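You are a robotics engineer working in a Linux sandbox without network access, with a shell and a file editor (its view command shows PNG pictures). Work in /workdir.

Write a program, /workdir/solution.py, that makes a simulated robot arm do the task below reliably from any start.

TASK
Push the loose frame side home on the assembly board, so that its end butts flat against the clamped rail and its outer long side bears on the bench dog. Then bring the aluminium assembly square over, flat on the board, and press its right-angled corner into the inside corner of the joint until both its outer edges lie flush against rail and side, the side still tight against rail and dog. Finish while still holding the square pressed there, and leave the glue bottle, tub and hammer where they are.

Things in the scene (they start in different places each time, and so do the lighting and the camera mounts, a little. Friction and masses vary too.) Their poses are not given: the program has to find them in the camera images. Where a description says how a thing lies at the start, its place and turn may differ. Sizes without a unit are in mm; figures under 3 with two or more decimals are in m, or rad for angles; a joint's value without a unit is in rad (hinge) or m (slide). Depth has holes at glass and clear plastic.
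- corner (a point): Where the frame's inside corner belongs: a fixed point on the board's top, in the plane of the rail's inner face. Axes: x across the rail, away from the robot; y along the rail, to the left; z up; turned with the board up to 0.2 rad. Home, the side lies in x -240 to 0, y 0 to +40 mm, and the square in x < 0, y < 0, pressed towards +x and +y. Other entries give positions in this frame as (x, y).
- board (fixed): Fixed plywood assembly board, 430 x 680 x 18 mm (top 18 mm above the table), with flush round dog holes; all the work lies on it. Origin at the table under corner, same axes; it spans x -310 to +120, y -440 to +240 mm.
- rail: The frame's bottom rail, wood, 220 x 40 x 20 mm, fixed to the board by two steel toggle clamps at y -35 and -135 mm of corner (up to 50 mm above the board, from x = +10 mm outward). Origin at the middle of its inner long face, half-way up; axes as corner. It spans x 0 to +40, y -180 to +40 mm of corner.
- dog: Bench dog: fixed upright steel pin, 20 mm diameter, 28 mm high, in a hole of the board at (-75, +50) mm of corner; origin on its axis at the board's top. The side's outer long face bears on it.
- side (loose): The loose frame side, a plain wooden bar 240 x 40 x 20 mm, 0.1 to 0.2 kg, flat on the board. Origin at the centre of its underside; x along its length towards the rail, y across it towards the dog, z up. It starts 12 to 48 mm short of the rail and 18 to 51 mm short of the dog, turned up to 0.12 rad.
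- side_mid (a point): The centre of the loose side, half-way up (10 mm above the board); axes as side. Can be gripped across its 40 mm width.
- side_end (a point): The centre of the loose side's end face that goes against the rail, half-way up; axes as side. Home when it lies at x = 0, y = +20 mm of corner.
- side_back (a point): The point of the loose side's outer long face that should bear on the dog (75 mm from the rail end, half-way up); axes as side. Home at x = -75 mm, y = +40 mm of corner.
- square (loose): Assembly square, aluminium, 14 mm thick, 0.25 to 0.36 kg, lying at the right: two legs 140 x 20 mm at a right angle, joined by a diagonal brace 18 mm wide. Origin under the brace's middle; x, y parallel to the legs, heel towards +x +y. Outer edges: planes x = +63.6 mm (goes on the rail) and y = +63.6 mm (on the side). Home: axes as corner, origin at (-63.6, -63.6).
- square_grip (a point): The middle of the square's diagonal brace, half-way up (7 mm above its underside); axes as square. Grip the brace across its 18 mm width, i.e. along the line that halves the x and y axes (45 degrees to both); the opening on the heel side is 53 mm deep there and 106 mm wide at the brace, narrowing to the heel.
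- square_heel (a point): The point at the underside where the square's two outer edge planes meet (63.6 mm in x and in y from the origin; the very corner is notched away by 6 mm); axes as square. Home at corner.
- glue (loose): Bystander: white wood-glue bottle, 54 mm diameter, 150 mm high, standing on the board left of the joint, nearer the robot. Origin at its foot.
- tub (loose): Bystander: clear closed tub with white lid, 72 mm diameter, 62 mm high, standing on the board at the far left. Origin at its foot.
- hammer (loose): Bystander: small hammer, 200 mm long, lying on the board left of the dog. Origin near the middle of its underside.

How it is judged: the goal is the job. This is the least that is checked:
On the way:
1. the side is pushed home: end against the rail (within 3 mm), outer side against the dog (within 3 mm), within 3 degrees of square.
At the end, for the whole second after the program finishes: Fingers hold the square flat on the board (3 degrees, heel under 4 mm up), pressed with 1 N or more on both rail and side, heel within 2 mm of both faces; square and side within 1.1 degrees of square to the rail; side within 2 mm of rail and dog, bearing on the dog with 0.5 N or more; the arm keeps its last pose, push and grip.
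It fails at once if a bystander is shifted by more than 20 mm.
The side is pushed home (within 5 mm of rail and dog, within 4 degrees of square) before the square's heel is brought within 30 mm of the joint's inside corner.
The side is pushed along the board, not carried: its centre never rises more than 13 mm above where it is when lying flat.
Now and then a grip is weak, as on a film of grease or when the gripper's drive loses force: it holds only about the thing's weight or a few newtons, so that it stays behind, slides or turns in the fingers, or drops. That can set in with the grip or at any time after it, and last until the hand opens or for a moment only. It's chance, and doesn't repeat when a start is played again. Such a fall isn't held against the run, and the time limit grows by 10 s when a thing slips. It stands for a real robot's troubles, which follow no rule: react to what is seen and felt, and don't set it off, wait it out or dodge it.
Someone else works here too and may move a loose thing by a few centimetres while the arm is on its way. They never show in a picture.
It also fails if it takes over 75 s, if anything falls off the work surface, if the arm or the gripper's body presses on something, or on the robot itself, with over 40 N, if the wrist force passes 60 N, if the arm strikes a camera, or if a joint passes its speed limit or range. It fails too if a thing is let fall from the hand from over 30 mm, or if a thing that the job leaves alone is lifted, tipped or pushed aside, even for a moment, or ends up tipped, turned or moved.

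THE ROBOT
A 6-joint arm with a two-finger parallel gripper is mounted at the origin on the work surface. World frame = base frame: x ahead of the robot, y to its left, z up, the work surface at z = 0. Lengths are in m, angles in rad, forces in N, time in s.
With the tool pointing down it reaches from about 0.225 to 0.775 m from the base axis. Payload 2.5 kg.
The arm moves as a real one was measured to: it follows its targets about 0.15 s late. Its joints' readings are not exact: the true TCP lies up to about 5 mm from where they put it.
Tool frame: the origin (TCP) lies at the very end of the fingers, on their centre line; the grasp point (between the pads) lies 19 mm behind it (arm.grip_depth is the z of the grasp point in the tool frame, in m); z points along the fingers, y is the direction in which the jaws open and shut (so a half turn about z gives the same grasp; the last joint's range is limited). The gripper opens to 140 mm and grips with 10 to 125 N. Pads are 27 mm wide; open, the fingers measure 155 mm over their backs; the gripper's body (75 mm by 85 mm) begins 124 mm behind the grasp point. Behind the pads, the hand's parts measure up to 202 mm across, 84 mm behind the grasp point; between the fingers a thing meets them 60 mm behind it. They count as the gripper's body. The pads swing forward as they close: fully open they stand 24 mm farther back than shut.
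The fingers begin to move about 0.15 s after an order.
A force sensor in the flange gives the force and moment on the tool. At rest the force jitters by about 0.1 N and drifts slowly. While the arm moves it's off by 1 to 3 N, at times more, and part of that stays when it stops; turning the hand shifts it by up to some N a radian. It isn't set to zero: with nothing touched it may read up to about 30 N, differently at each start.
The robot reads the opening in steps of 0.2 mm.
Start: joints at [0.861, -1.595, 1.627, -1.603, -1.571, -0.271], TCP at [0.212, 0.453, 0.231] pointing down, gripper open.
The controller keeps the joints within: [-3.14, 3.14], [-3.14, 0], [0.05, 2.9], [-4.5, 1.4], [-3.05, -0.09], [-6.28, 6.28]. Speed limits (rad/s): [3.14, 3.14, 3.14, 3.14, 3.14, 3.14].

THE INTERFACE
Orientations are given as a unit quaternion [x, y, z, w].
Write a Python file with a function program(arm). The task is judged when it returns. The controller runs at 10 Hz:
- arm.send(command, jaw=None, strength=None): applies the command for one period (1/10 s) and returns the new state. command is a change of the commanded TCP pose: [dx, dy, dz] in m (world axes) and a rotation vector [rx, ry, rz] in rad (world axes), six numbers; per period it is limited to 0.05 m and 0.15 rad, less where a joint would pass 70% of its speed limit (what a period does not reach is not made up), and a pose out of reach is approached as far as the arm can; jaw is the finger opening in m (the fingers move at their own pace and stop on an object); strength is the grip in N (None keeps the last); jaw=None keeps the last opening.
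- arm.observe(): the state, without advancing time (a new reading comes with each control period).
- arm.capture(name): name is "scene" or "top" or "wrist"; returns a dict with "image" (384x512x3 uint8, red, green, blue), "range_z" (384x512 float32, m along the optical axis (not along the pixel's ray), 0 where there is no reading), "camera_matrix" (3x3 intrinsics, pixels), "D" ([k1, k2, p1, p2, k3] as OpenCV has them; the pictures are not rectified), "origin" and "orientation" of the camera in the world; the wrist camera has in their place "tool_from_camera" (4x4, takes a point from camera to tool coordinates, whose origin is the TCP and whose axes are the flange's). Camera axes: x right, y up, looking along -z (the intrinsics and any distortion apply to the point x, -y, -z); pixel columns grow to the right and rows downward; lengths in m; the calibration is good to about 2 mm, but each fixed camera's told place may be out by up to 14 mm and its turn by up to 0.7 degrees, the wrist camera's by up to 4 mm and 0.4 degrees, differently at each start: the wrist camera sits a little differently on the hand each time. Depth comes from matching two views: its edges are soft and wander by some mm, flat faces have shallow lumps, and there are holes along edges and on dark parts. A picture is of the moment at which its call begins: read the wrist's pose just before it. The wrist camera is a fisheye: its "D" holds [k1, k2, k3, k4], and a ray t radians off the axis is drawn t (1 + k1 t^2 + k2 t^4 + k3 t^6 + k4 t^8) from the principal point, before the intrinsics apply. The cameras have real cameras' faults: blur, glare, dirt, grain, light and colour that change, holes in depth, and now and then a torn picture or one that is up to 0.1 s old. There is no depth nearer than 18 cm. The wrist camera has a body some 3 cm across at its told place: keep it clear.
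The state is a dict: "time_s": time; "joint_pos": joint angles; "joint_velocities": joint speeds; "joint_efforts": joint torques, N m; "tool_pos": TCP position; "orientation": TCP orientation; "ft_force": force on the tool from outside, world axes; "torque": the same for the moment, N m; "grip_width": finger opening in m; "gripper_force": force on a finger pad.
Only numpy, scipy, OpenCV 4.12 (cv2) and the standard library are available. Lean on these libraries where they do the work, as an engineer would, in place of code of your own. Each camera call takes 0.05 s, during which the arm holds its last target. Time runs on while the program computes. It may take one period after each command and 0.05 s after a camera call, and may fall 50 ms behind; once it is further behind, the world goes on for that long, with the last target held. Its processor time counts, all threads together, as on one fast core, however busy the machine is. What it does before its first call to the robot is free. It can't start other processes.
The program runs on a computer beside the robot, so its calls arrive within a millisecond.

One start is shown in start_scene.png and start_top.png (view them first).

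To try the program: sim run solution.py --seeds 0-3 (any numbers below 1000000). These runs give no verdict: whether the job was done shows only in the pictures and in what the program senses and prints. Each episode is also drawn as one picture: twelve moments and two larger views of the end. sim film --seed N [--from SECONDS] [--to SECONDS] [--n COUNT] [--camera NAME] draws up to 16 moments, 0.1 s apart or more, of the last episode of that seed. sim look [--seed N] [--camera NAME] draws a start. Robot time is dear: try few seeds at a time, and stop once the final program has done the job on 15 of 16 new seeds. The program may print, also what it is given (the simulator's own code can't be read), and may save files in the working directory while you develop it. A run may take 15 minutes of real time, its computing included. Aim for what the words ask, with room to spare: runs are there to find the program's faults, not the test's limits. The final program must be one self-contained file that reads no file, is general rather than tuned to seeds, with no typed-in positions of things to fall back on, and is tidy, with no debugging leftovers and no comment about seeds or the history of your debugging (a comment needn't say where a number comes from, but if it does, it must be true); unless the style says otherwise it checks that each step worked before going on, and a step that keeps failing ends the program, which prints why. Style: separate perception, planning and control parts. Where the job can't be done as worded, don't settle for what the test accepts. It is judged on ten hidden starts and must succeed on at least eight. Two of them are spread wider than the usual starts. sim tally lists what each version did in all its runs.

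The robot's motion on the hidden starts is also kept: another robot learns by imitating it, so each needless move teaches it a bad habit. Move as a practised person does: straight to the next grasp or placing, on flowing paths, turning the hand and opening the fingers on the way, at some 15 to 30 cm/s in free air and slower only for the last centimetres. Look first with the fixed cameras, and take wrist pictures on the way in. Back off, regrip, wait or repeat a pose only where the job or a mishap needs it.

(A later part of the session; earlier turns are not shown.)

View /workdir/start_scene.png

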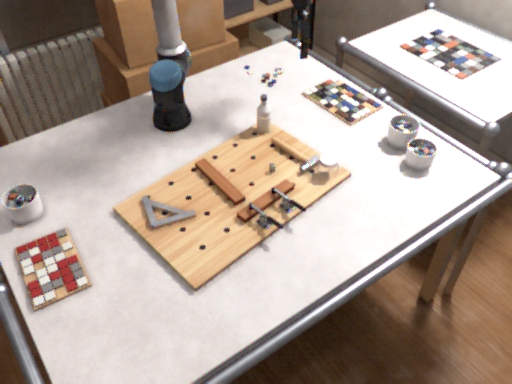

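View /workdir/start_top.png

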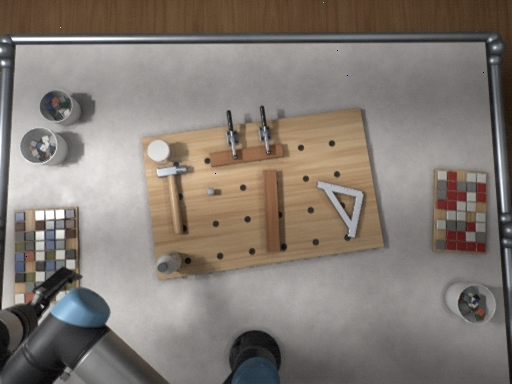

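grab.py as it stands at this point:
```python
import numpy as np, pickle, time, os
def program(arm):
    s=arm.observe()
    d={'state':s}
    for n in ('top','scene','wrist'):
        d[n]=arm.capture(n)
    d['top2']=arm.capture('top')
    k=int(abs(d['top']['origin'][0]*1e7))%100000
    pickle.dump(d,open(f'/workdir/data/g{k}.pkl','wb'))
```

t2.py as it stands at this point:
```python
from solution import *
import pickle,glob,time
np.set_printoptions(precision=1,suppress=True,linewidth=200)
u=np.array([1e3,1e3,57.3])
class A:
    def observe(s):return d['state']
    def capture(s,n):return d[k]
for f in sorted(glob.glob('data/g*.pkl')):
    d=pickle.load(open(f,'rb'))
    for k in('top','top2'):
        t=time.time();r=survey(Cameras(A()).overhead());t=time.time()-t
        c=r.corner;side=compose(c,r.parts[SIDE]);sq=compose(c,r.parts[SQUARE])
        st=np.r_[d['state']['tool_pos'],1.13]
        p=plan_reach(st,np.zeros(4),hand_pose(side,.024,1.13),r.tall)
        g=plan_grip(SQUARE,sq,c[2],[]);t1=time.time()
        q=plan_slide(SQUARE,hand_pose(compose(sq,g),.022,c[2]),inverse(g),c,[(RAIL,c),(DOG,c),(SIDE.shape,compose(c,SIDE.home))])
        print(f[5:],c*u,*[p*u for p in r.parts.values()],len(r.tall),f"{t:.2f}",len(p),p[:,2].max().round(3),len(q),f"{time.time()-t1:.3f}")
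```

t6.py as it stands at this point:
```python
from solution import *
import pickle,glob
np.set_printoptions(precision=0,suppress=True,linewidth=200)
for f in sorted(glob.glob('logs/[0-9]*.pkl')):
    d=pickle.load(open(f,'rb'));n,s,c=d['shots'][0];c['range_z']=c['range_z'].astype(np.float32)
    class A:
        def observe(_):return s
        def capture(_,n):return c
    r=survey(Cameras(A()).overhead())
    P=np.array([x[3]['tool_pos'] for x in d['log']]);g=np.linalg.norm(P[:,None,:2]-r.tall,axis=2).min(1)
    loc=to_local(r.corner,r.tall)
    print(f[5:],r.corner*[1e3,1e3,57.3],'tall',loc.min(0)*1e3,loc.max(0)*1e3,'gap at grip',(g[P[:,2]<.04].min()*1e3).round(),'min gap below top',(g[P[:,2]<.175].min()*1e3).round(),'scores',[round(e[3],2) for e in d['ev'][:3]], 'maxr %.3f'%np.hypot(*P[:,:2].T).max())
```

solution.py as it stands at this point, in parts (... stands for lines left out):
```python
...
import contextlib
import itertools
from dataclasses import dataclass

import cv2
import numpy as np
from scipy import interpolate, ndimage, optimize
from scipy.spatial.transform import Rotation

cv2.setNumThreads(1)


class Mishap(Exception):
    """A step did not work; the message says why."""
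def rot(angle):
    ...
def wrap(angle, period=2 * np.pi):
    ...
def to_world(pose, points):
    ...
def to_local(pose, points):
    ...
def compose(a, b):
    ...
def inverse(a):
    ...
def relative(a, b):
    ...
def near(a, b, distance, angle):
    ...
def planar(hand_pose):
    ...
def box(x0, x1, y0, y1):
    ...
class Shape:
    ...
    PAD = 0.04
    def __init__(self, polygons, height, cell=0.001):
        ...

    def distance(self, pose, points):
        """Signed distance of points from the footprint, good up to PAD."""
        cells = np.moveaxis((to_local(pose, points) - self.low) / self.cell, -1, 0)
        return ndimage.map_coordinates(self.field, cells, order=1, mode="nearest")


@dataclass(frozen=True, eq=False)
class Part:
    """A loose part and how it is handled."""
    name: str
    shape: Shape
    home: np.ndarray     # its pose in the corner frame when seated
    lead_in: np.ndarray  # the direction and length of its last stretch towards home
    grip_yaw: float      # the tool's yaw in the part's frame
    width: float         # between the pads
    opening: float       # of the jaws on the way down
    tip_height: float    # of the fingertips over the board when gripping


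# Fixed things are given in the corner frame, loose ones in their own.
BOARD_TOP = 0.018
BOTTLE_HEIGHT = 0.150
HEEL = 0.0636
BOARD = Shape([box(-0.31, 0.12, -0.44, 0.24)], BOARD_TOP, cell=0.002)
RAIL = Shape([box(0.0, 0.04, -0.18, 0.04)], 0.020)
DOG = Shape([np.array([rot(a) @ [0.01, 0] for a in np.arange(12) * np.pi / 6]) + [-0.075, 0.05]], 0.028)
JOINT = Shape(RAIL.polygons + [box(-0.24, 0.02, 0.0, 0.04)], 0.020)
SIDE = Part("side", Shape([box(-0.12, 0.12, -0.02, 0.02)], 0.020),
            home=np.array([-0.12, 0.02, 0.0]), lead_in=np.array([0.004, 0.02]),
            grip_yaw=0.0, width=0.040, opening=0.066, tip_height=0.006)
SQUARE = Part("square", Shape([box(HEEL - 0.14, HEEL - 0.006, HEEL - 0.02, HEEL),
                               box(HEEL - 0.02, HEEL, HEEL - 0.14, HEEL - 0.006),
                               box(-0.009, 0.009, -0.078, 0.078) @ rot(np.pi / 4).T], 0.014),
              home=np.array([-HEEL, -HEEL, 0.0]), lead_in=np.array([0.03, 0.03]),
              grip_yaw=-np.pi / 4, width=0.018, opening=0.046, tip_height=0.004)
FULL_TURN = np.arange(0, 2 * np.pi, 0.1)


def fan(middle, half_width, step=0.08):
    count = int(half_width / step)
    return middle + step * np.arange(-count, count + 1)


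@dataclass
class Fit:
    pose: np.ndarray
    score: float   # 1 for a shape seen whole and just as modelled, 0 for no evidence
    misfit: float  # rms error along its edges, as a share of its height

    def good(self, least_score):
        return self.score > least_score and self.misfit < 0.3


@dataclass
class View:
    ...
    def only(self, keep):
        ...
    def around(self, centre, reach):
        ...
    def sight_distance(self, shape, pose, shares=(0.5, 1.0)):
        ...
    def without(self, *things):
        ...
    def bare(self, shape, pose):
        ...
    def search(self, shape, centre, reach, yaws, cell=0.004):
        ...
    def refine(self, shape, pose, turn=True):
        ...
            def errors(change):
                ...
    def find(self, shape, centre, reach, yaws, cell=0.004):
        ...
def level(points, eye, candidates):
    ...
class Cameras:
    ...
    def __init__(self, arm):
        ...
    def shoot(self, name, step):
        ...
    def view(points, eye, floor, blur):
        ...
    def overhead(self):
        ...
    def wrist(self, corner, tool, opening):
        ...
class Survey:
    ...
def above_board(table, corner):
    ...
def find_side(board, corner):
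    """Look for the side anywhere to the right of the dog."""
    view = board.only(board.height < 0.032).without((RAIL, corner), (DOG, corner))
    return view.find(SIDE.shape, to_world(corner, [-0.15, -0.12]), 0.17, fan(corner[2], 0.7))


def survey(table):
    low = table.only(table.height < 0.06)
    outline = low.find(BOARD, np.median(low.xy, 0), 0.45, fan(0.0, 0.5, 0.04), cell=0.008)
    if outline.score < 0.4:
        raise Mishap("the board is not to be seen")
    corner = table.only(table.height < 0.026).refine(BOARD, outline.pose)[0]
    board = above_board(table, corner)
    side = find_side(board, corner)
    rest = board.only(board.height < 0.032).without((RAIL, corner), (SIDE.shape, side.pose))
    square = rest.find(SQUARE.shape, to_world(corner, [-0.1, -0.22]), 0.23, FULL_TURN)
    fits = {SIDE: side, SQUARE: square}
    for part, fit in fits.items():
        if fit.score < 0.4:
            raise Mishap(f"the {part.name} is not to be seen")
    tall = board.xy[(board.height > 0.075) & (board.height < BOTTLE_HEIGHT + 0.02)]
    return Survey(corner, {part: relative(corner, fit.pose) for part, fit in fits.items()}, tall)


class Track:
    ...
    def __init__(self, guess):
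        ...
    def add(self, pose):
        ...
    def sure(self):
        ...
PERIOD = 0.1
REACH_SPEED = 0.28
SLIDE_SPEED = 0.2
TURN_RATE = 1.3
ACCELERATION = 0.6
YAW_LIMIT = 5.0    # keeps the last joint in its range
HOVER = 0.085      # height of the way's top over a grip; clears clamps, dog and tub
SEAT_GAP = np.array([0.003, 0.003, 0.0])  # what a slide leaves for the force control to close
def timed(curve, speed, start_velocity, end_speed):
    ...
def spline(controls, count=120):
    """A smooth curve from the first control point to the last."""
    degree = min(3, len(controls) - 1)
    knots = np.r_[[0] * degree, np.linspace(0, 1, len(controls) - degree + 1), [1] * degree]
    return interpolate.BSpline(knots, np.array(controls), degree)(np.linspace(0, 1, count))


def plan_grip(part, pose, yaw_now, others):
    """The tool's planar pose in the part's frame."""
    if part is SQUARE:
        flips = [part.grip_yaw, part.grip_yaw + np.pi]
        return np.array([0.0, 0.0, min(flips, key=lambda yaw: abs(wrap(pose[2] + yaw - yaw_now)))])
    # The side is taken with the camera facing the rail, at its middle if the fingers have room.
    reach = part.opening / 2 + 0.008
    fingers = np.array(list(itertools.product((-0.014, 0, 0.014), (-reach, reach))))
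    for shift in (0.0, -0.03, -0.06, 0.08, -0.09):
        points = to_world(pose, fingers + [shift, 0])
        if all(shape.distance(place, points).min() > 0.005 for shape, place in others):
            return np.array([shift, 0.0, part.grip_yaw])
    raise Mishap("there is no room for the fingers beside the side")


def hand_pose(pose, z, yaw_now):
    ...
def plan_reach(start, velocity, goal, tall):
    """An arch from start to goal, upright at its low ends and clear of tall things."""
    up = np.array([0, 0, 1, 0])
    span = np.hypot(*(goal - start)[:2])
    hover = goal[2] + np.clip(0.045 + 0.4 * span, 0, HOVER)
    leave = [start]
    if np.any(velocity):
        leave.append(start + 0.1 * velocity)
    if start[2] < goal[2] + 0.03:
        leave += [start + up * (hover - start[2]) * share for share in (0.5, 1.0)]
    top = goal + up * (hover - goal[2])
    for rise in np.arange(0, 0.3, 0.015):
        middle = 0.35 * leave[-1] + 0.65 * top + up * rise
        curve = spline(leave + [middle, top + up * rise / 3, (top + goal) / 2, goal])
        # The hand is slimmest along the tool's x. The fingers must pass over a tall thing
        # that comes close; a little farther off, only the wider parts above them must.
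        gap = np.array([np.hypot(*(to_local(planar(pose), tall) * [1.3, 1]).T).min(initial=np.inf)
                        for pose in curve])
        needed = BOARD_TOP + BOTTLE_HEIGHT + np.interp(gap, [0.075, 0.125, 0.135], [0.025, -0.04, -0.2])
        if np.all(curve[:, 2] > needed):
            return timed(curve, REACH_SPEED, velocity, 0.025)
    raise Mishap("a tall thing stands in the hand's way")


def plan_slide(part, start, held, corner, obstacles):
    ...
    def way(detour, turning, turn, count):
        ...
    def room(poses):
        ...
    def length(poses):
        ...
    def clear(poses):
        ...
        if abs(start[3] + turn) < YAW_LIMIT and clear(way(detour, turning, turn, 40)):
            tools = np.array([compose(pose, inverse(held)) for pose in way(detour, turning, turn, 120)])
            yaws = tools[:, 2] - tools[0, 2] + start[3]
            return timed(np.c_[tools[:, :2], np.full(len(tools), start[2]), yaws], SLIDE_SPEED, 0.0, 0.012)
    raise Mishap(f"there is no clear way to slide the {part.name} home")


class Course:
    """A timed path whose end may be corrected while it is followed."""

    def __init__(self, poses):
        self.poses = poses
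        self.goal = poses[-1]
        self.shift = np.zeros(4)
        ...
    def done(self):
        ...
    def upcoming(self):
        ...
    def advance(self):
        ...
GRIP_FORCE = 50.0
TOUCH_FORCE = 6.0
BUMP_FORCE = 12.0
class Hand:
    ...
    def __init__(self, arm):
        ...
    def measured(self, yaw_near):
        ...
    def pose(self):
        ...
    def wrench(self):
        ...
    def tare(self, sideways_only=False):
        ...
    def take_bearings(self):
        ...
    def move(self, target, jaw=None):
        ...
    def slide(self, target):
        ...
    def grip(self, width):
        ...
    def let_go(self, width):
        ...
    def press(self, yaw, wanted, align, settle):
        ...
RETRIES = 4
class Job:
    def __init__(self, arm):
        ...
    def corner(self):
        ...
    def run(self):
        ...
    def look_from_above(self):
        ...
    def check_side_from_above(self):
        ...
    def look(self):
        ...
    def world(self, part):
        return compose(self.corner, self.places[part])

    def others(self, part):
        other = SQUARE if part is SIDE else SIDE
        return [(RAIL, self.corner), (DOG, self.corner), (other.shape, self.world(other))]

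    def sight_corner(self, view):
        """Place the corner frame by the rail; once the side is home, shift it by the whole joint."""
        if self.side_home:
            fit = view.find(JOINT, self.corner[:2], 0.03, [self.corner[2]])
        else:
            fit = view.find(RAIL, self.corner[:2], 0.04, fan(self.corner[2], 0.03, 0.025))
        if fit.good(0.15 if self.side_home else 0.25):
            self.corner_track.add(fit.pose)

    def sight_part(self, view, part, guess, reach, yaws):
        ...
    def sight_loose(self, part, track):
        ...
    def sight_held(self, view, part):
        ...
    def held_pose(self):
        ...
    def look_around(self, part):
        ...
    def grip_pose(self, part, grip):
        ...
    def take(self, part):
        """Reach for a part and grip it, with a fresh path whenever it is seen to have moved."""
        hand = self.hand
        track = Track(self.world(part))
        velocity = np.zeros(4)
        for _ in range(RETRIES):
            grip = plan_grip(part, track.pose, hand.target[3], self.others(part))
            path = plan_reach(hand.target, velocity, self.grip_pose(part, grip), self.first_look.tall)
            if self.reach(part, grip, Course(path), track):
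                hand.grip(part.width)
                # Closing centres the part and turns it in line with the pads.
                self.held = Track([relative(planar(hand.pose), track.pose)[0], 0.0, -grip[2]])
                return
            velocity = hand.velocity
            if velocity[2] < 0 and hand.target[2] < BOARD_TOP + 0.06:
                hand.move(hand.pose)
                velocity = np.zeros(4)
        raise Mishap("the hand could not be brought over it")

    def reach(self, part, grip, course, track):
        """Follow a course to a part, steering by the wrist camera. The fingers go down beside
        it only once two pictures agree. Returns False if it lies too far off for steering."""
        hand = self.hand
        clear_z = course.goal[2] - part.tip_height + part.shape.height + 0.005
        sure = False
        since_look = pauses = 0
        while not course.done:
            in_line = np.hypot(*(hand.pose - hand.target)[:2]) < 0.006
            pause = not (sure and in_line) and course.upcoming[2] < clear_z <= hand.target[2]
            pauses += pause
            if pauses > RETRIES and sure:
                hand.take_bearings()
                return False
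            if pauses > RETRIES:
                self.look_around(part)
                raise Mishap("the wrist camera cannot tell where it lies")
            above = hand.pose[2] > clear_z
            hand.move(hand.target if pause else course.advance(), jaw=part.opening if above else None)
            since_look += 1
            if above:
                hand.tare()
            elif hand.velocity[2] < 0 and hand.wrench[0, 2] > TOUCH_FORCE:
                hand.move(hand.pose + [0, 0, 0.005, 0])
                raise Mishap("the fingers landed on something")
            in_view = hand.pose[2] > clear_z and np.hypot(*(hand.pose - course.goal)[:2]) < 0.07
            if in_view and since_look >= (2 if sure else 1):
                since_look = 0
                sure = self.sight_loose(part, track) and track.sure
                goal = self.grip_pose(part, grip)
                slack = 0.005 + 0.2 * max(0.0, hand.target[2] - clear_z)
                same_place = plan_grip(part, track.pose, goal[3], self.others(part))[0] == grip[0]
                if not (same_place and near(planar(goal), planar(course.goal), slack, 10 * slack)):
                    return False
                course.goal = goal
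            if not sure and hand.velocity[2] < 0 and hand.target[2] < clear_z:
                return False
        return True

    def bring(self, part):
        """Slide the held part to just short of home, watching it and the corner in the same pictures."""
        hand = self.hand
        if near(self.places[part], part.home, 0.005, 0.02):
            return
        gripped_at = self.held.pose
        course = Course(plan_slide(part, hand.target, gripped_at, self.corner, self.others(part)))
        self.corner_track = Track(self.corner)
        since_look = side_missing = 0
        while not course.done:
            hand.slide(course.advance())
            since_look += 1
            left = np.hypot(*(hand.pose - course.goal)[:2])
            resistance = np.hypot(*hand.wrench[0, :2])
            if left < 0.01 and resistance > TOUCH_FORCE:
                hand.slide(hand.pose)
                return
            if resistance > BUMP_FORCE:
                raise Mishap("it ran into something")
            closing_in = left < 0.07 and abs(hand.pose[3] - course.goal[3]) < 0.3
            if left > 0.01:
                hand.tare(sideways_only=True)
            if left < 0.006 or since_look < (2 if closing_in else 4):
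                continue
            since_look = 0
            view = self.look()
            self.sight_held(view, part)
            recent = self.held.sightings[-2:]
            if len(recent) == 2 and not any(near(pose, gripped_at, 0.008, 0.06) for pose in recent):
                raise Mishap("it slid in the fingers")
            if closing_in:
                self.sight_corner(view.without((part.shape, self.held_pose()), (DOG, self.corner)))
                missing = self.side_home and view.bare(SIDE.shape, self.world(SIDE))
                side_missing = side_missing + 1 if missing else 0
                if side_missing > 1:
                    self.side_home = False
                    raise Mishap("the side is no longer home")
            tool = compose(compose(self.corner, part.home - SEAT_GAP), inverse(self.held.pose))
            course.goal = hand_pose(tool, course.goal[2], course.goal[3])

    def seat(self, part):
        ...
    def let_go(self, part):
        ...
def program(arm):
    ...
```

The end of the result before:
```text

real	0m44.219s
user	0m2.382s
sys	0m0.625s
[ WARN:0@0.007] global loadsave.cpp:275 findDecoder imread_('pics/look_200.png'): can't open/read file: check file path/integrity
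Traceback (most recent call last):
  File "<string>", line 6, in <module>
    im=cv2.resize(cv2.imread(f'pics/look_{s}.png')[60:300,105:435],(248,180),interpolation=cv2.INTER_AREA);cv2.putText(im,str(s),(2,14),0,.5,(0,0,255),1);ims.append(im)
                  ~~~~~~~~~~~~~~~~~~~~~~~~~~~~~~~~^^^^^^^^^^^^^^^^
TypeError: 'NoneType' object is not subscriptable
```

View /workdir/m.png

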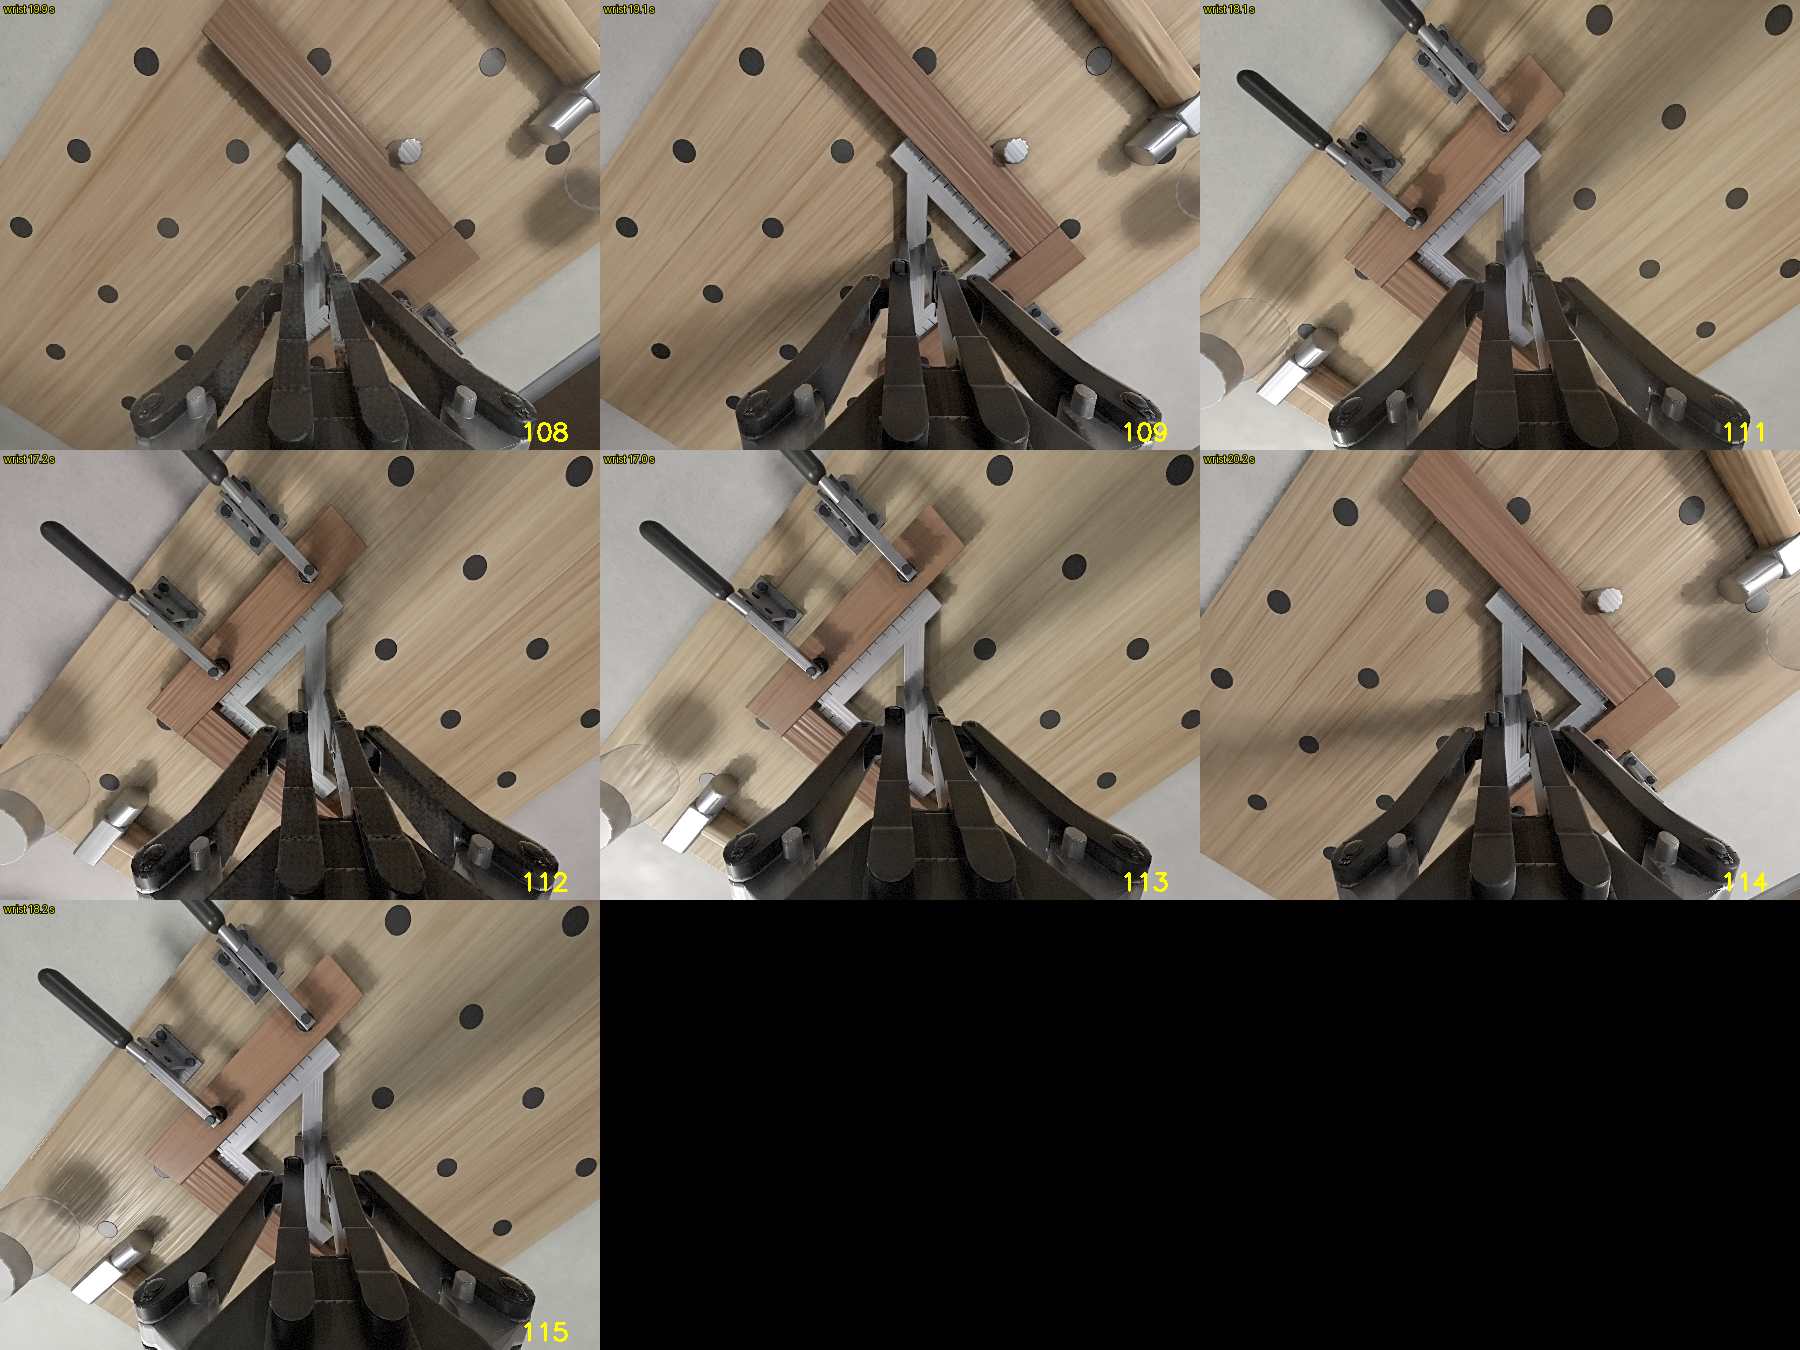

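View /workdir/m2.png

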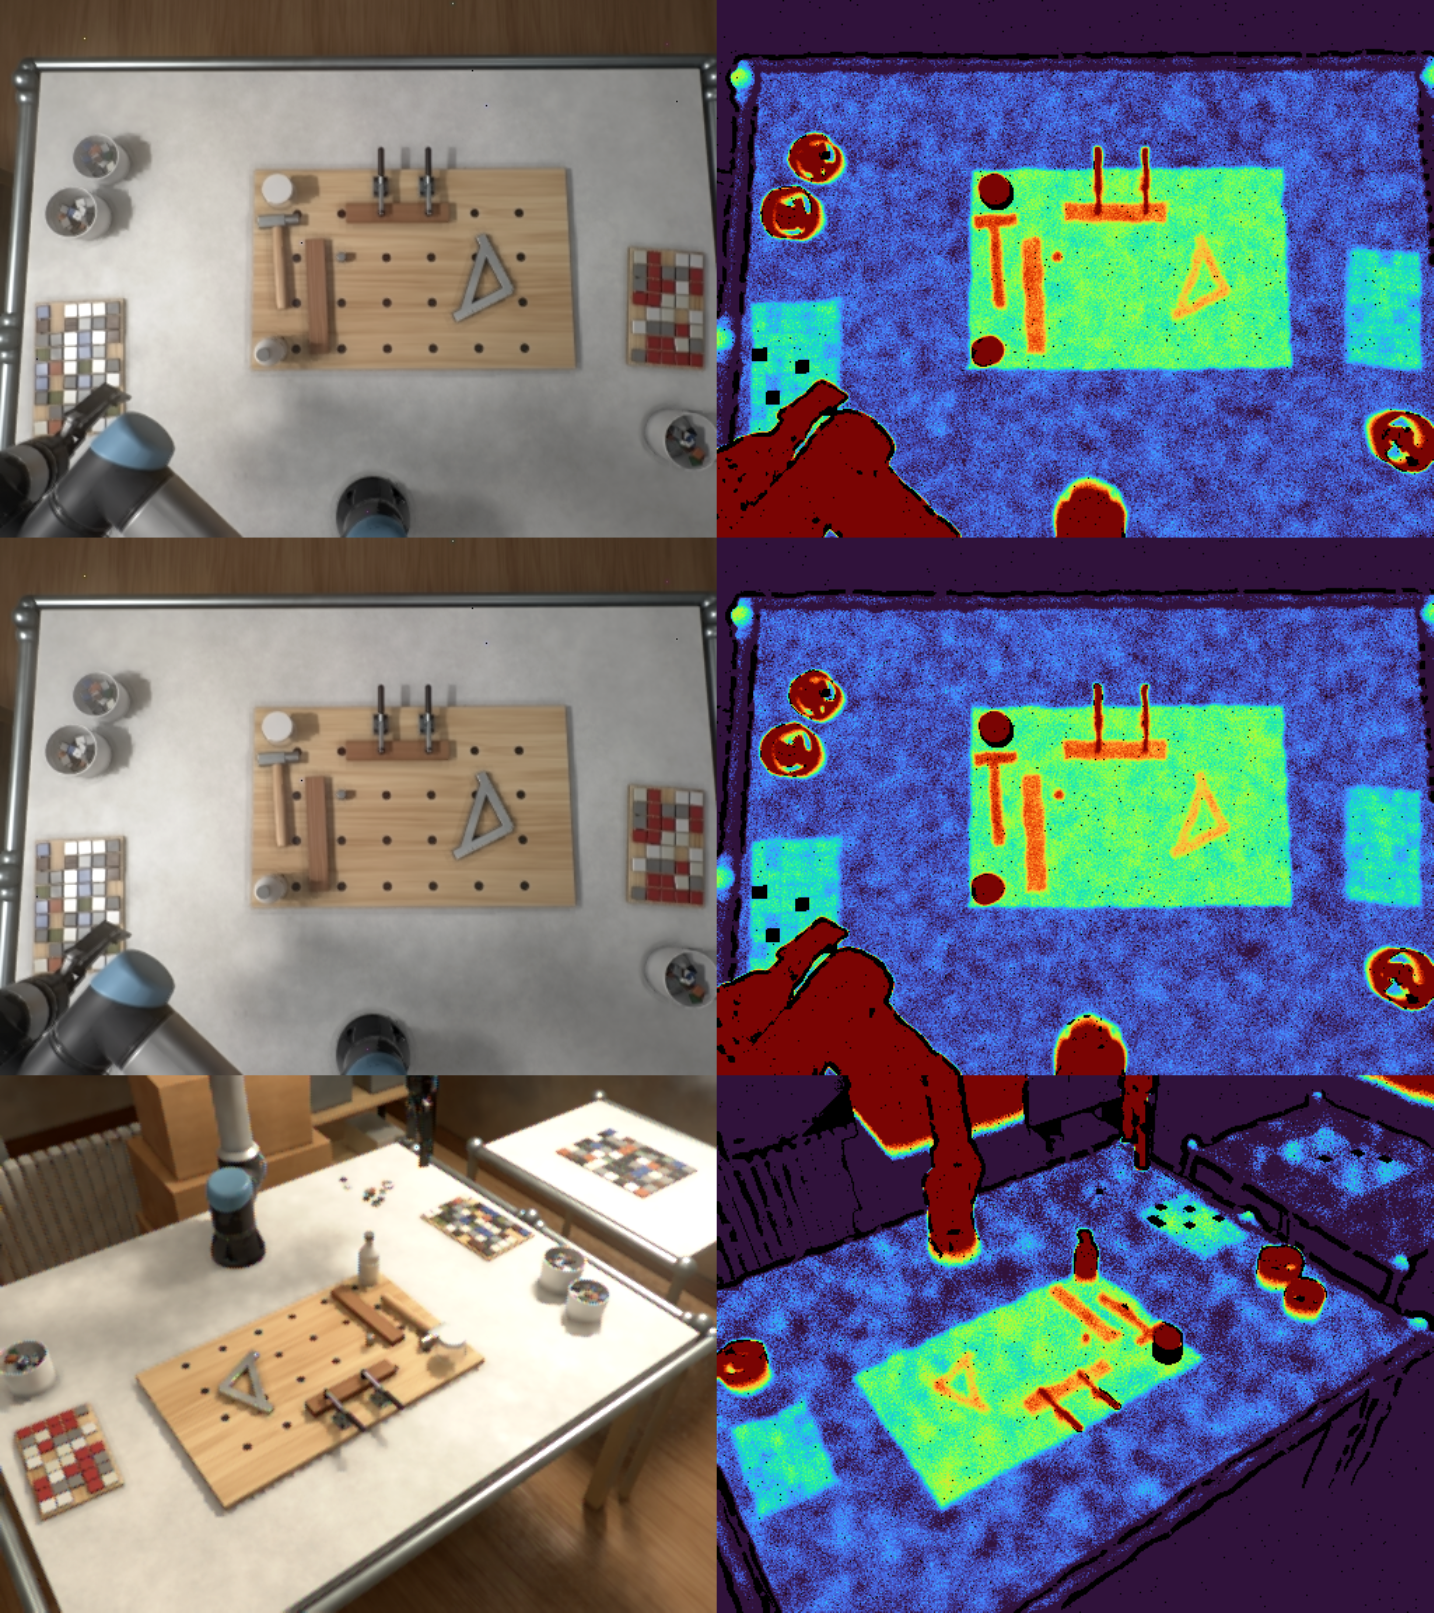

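```bash
cd /workdir; ls pics | grep look | tr '\n' ' '; sim look --seed 200 --camera top
```

```text
look_1.png look_10.png look_100.png look_101.png look_102.png look_103.png look_104.png look_11.png look_12.png look_13.png look_14.png look_15.png look_16.png look_17.png look_18.png look_19.png look_2.png look_20.png look_21.png look_22.png look_23.png look_24.png look_25.png look_26.png look_27.png look_28.png look_29.png look_3.png look_30.png look_31.png look_32.png look_33.png look_34.png look_35.png look_36.png look_37.png look_38.png look_39.png look_4.png look_40.png look_41.png look_42.png look_43.png look_44.png look_45.png look_46.png look_47.png look_48.png look_49.png look_5.png look_50.png look_51.png look_52.png look_53.png look_54.png look_55.png look_56.png look_57.png look_58.png look_59.png look_6.png look_60.png look_61.png look_62.png look_63.png look_64.png look_65.png look_66.png look_67.png look_68.png look_69.png look_7.png look_70.png look_71.png look_72.png look_73.png look_74.png look_75.png look_76.png look_77.png look_78.png look_79.png look_8.png look_80.png look_81.png look_82.png look_83.png look_84.png look_85.png look_86.png look_87.png look_88.png look_89.png look_9.png look_90.png look_91.png look_92.png look_93.png look_94.png look_95.png look_96.png look_97.png look_98.png look_99.png picture: /workdir/pics/look_105.png
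```

```bash
cd /workdir; python3 -c "
import cv2,numpy as np
for k,(a,b) in enumerate(((9,57),(57,105))):
    ims=[]
    for s in range(a,b):
        im=cv2.resize(cv2.imread(f'pics/look_{s}.png')[60:300,105:435],(248,180),interpolation=cv2.INTER_AREA);cv2.putText(im,'~'+str(s+191),(2,14),0,.5,(0,0,255),1);ims.append(im)
    cv2.imwrite(['m.png','m2.png'][k],np.vstack([np.hstack(ims[i:i+8]) for i in range(0,48,8)]))
"
```

View /workdir/m.png

View /workdir/m2.png

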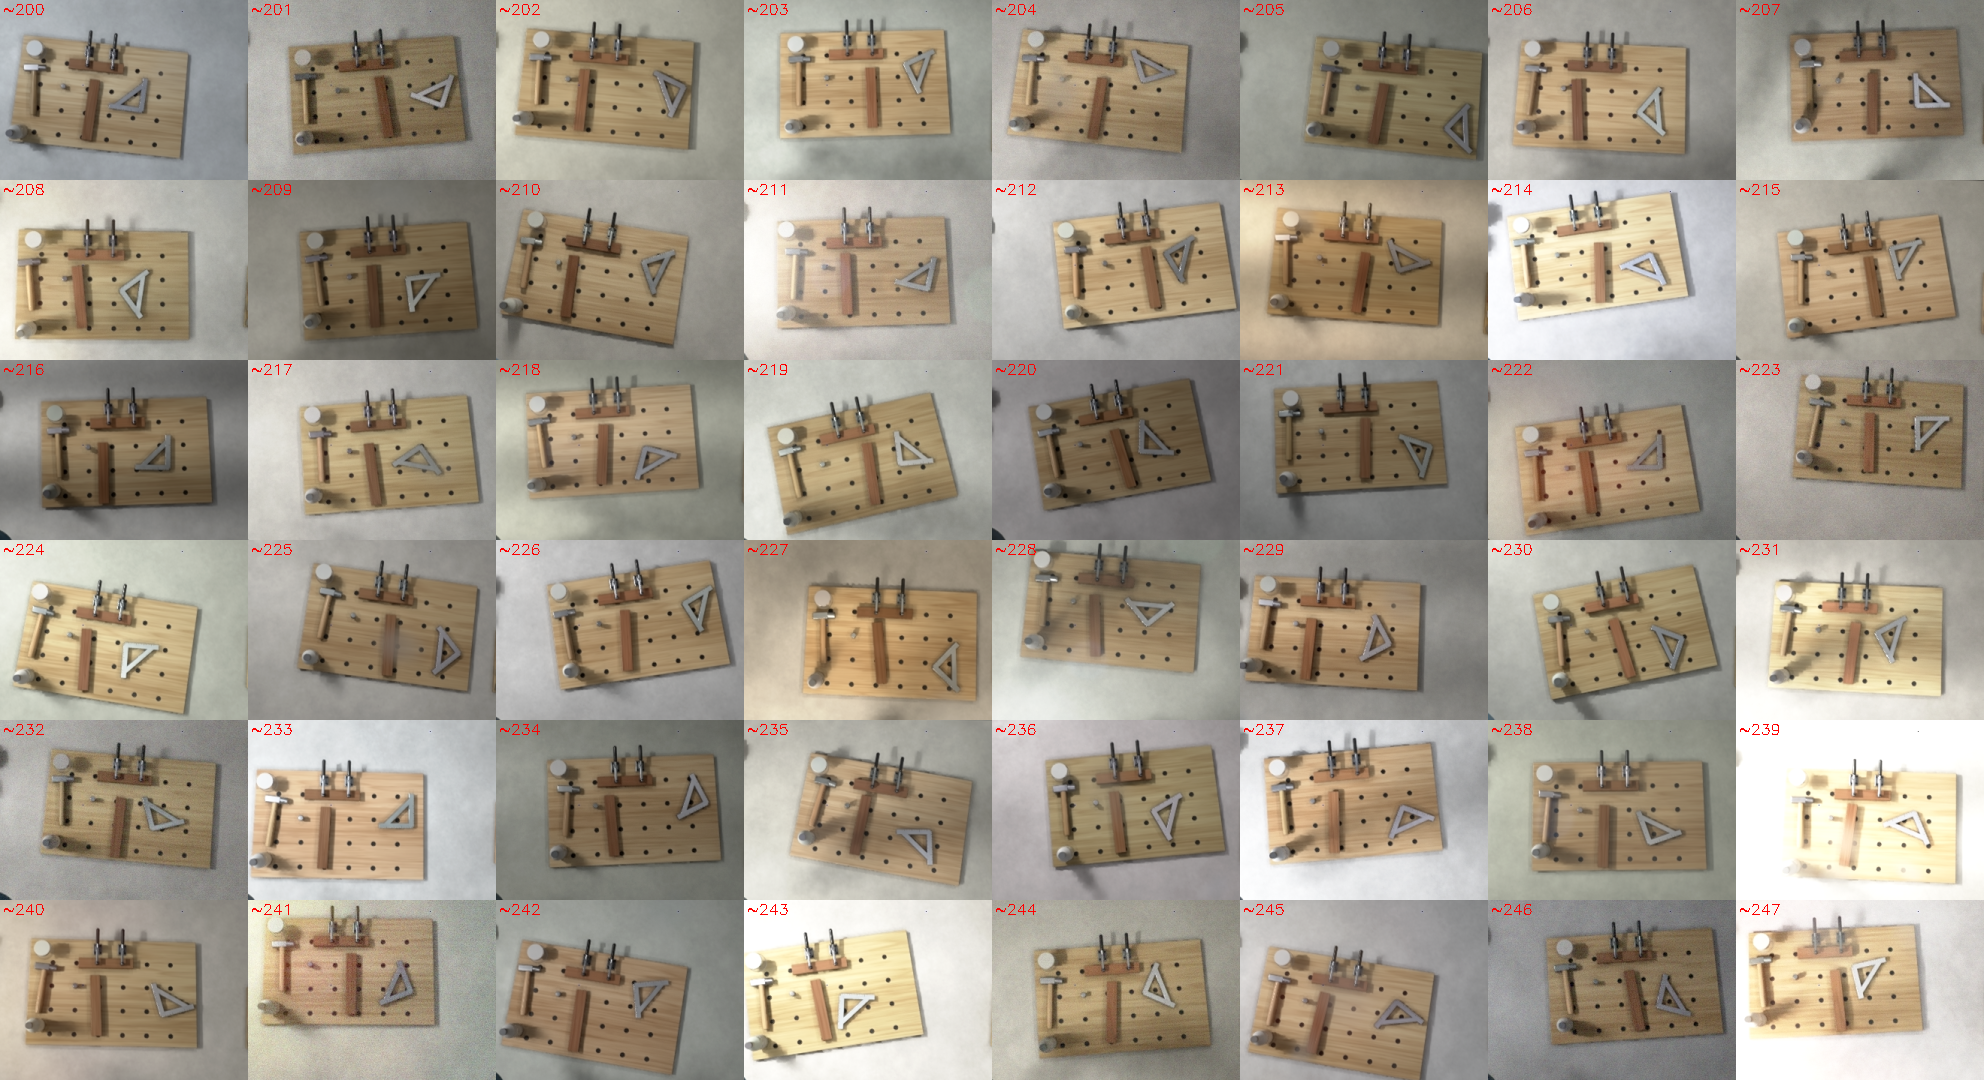

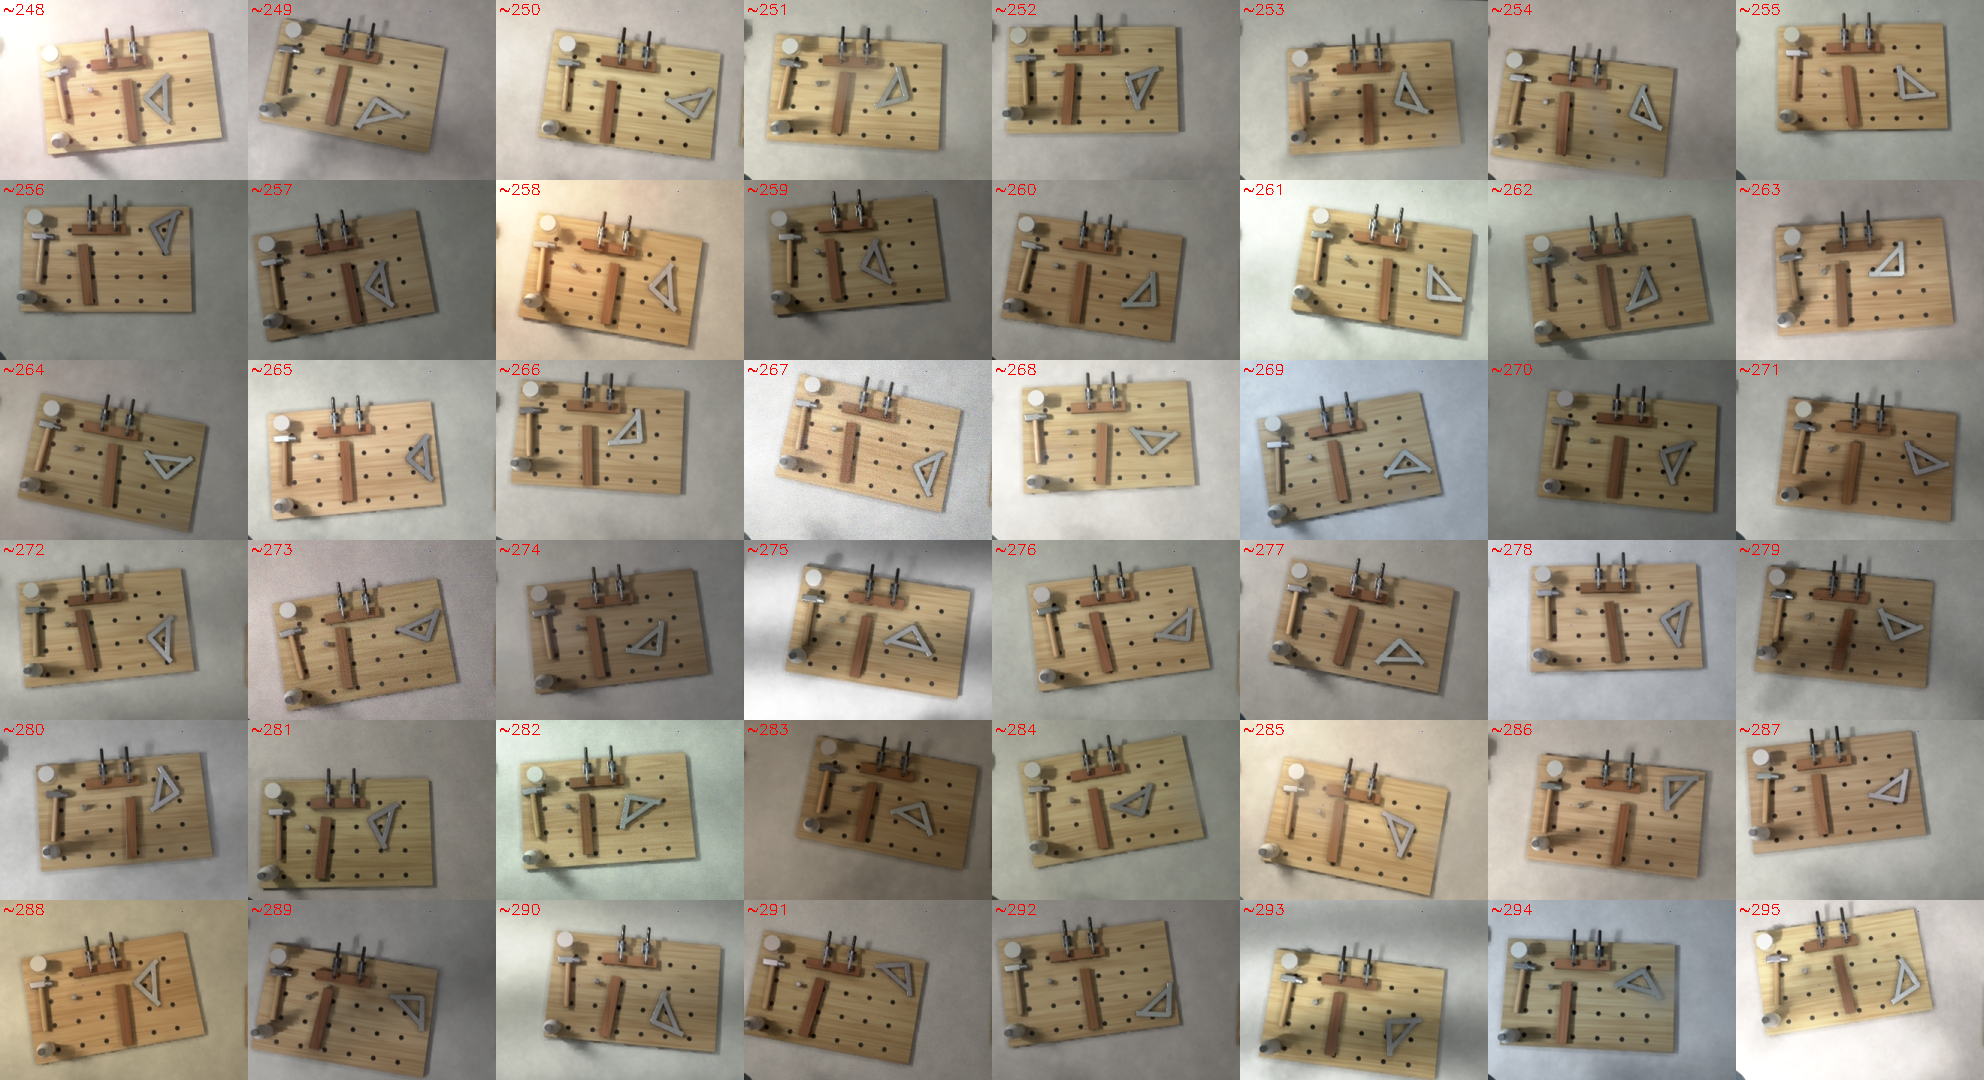

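```bash
cd /workdir; cp solution.py v11.py; python3 - <<'E'
s=open('solution.py').read()
def rep(a,b):
    global s
    assert s.count(a)==1,a
    s=s.replace(a,b)
rep("from scipy.spatial.transform","from scipy.spatial import KDTree\nfrom scipy.spatial.transform")
rep('''DOG = Shape([np.array([rot(a) @ [0.01, 0] for a in np.arange(12) * np.pi / 6]) + [-0.075, 0.05]], 0.028)''',
'''DOG_AXIS = np.array([-0.075, 0.05])
DOG = Shape([DOG_AXIS + [rot(angle) @ [0.01, 0] for angle in np.arange(12) * np.pi / 6]], 0.028)''')
rep("opening=0.066","opening=0.062")
rep('''@dataclass
class Survey:
    """What the top camera shows. Loose parts are placed in the corner frame."""
    corner: np.ndarray
    parts: dict
    tall: np.ndarray  # xy of whatever stands higher than the hand travels
''','''class Clutter:
    """Points on things that have no model, without the stray ones."""

    def __init__(self, points):
        neighbours = KDTree(points).query_ball_point(points, 0.007, return_length=True)
        self.tree = KDTree(points[neighbours > 4])

    def distance(self, pose, points):
        return self.tree.query(to_local(pose, points), distance_upper_bound=Shape.PAD)[0].clip(max=Shape.PAD)


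@dataclass
class Survey:
    """What the top camera shows: the corner frame, and all else within that frame."""
    corner: np.ndarray
    parts: dict
    clutter: Clutter  # bystanders and clamps
    tall: np.ndarray  # xy of whatever stands higher than the hand travels
''')
rep('''    """Look for the side anywhere to the right of the dog."""
''','')
rep("to_world(corner, [-0.15, -0.12]), 0.17,","to_world(corner, [-0.15, -0.1]), 0.3,")
rep("to_world(corner, [-0.1, -0.22]), 0.23,","to_world(corner, [-0.1, -0.18]), 0.25,")
rep('''    tall = board.xy[(board.height > 0.075) & (board.height < BOTTLE_HEIGHT + 0.02)]
    return Survey(corner, {part: relative(corner, fit.pose) for part, fit in fits.items()}, tall)
''','''    things = board.only((board.height > 0.012) & (board.height < BOTTLE_HEIGHT + 0.02))
    for shape, pose in [(RAIL, corner), (DOG, corner), (SIDE.shape, side.pose), (SQUARE.shape, square.pose)]:
        things = things.only(shape.distance(pose, things.xy) > 0.012)
    points = to_local(corner, things.xy)
    places = {part: relative(corner, fit.pose) for part, fit in fits.items()}
    return Survey(corner, places, Clutter(points), points[things.height > 0.075])
''')
rep('''def plan_grip(part, pose, yaw_now, others):''','''def fingertips(opening):
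    """Points on the backs of the fingers, in the tool frame."""
    return np.array(list(itertools.product((-0.014, 0, 0.014), (-opening / 2 - 0.008, opening / 2 + 0.008))))


def hand_room(tools, tall):
    """For each planar tool pose, the gap between the hand at its widest and tall things."""
    beyond = (np.abs(to_local(tool, tall)) - [0.03, 0.101] for tool in tools)
    return np.array([np.hypot(*each.clip(0).T).min(initial=1.0) for each in beyond])


def plan_grip(part, pose, yaw_now, obstacles):''')
rep('''    reach = part.opening / 2 + 0.008
    fingers = np.array(list(itertools.product((-0.014, 0, 0.014), (-reach, reach))))
''','')
rep("to_world(pose, fingers + [shift, 0])","to_world(pose, fingertips(part.opening) + [shift, 0])")
rep("> 0.005 for shape, place in others","> 0.004 for shape, place in obstacles")
i=s.index("    for rise in np.arange(0, 0.3");j=s.index("class Course:")
s=s[:i]+'''    margin = np.clip(0.7 * hand_room([planar(goal)], tall)[0], 0.005, 0.045)
    for rise in np.arange(0, 0.2, 0.015):
        middle = 0.35 * leave[-1] + 0.65 * top
        curve = spline(leave + [middle + up * rise, top + up * rise * 0.7, (top + goal) / 2, goal])
        low = curve[curve[:, 2] < BOARD_TOP + BOTTLE_HEIGHT + 0.025]
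        if np.all(hand_room(low[:, [0, 1, 3]], tall) > margin):
            return timed(curve, REACH_SPEED, velocity, 0.025)
    raise Mishap("a tall thing stands in the hand's way")


def ways_home(part, begin, count):
    """Ways for a part to slide from begin to just short of home, in the corner frame, simplest first."""
    end = part.home - SEAT_GAP
    entry = end - np.r_[part.lead_in * min(1.0, np.hypot(*(end - begin)[:2]) / 0.08), 0.0]
    if part is SIDE and to_local(begin, DOG_AXIS)[1] < 0:
        # It lies beyond the dog: draw it back, slanted, until its end can pass behind the dog.
        for back, slant, wide in itertools.product((0.15, 0.16, 0.175), (0.3, 0.15, 0.45, 0.0), (0.05, 0.07)):
            left = compose(np.r_[DOG_AXIS, slant], [-back, wide, 0.0])
            right = compose(np.r_[DOG_AXIS, slant / 3], [-back, -wide, 0.0])
            yield spline([begin, left, right, entry, end], count)
    turns = [-begin[2]] + [np.copysign(2 * np.pi, begin[2]) - begin[2]] * (part is SQUARE)
    detours = sorted(itertools.product((0, 0.05, 0.1, 0.16, 0.24, 0.32), repeat=2), key=sum)
    turnings = [(0, 0.7), (0, 0.45), (0.25, 0.75), (0, 0.2)]  # the stretch of the way on which it turns
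    for turn, detour, turning in itertools.product(turns, detours, turnings):
        xy = spline([begin[:2], (begin + entry)[:2] / 2 - detour, entry[:2], end[:2]], count)
        share = np.interp(np.linspace(0, 1, count), turning, [0, 1])
        yield np.c_[xy, begin[2] + turn * share ** 2 * (3 - 2 * share)]


def plan_slide(part, start, held, corner, obstacles, tall):
    """The simplest clear way to slide a held part to just short of home.
    start is the hand's pose and held the part's pose in the tool frame."""
    begin = relative(corner, compose(planar(start), held))
    grip = inverse(held)
    outline = np.vstack([part.shape.outline, to_world(grip, fingertips(part.width))])

    def clear(poses):
        """Whether the way keeps its distance from each thing, as far as its two ends allow."""
        along = np.r_[0, np.cumsum(np.linalg.norm(np.diff(poses, axis=0) * [1, 1, 0.15], axis=1))]
        points = np.array([to_world(pose, outline) for pose in poses])

        def kept(gaps, wanted):
            allowed = np.minimum(gaps[0] + 0.05 * along, gaps[-1] + 0.05 * (along[-1] - along))
            return np.all(gaps > np.minimum(allowed - 0.001, wanted))

        return (all(kept(shape.distance(pose, points).min(1), 0.011) for shape, pose in obstacles)
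                and kept(-BOARD.distance(corner, poses[:, :2]), 0.035)
                and kept(0.7 * hand_room((compose(pose, grip) for pose in poses), tall) + 0.001, 0.015))

    for way in ways_home(part, begin, 121):
        poses = np.c_[to_world(corner, way[:, :2]), corner[2] + way[:, 2]]
        yaws = start[3] + way[:, 2] - way[0, 2]
        if abs(yaws[-1]) < YAW_LIMIT and clear(poses[::3]):
            xy = [to_world(pose, grip[:2]) for pose in poses]
            return timed(np.c_[xy, np.full(len(yaws), start[2]), yaws], SLIDE_SPEED, 0.0, 0.012)
    raise Mishap(f"there is no clear way to slide the {part.name} home")


'''+s[j:]
rep("kept(0.7 * hand_room((compose(pose, grip) for pose in poses), tall) + 0.001, 0.015)","kept(hand_room((compose(pose, grip) for pose in poses), tall), 0.02)")
rep('''    def sight_corner(self''','''    def obstacles(self, part):
        return self.others(part) + [(self.first_look.clutter, self.corner)]

    @property
    def tall(self):
        return to_world(self.corner, self.first_look.tall)

    def sight_corner(self''')
rep("hand.target[3], self.others(part))","hand.target[3], self.obstacles(part))")
rep("goal[3], self.others(part))","goal[3], self.obstacles(part))")
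rep("self.first_look.tall)\n            if","self.tall)\n            if")
rep("self.corner, self.others(part)))\n","self.corner, self.obstacles(part), self.tall))\n")
open('solution.py','w').write(s)
E
sim run grab.py --seeds 238-243 | tail -1
cat > t2.py <<'E'
from solution import *
import pickle,glob,time
np.set_printoptions(precision=0,suppress=True,linewidth=200)
u=np.array([1e3,1e3,57.3])
class A:
    def observe(s):return st0
    def capture(s,n):return shot
for f in sorted(glob.glob('data/g*.pkl')+glob.glob('old/*.pkl')+glob.glob('logs/[0-9]*.pkl')):
    d=pickle.load(open(f,'rb'))
    st0,shot=(d['state'],d['top']) if 'top' in d else d['shots'][0][1:]
    shot['range_z']=shot['range_z'].astype(np.float32)
    t=time.time();r=survey(Cameras(A()).overhead());t=time.time()-t
    c=r.corner;side=compose(c,r.parts[SIDE]);sq=compose(c,r.parts[SQUARE]);tall=to_world(c,r.tall)
    st=np.r_[st0['tool_pos'],1.13];fx=[(RAIL,c),(DOG,c),(r.clutter,c)]
    g0=plan_grip(SIDE,side,1.13,fx+[(SQUARE.shape,sq)]);t0=time.time()
    p=plan_reach(st,np.zeros(4),hand_pose(compose(side,g0),.024,1.13),tall);t1=time.time()
    q0=plan_slide(SIDE,p[-1],inverse(g0),c,fx+[(SQUARE.shape,sq)],tall);t2=time.time()
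    g=plan_grip(SQUARE,sq,c[2],[]);p2=plan_reach(q0[-1],np.zeros(4),hand_pose(compose(sq,g),.022,c[2]),tall)
    q=plan_slide(SQUARE,p2[-1],inverse(g),c,fx+[(SIDE.shape,compose(c,SIDE.home))],tall)
    cl=r.clutter.tree.data;stray=((cl[:,1]<.08)&(cl[:,0]<0)).sum()
    print(f[:12],*[x*u for x in r.parts.values()],'stray',stray,'valid %.2f'%(shot['range_z']>0).mean(),g0[0],'ticks',len(p),len(q0),len(p2),len(q),'peak',p[:,2].max().round(3),f"t {t:.2f} {t1-t0:.2f} {t2-t1:.2f} {time.time()-t2:.2f}")
    if r.parts[SIDE][1]>.05:
        pickle.dump(r,open('r110.pkl','wb'));print(np.array([relative(c,planar(x))*u for x in q0[::2]]).tolist().__repr__()[:0]);[print('   ',relative(c,planar(x))*u,round(x[2]*1e3)) for x in np.r_[p[::3],q0[::2]]]
E
OMP_NUM_THREADS=1 python3 t2.py
```

```text
6 run
data/g2979.p [-147.  -34.    3.] [-114. -337.  107.] stray 0 valid 0.97 0.0 ticks 32 11 28 30 peak 0.24 t 0.32 0.02 0.01 0.01
Traceback (most recent call last):
  File "/workdir/t2.py", line 17, in <module>
    q0=plan_slide(SIDE,p[-1],inverse(g0),c,fx+[(SQUARE.shape,sq)],tall);t2=time.time()
  File "/workdir/solution.py", line 510, in plan_slide
    raise Mishap(f"there is no clear way to slide the {part.name} home")
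solution.Mishap: there is no clear way to slide the side home
```

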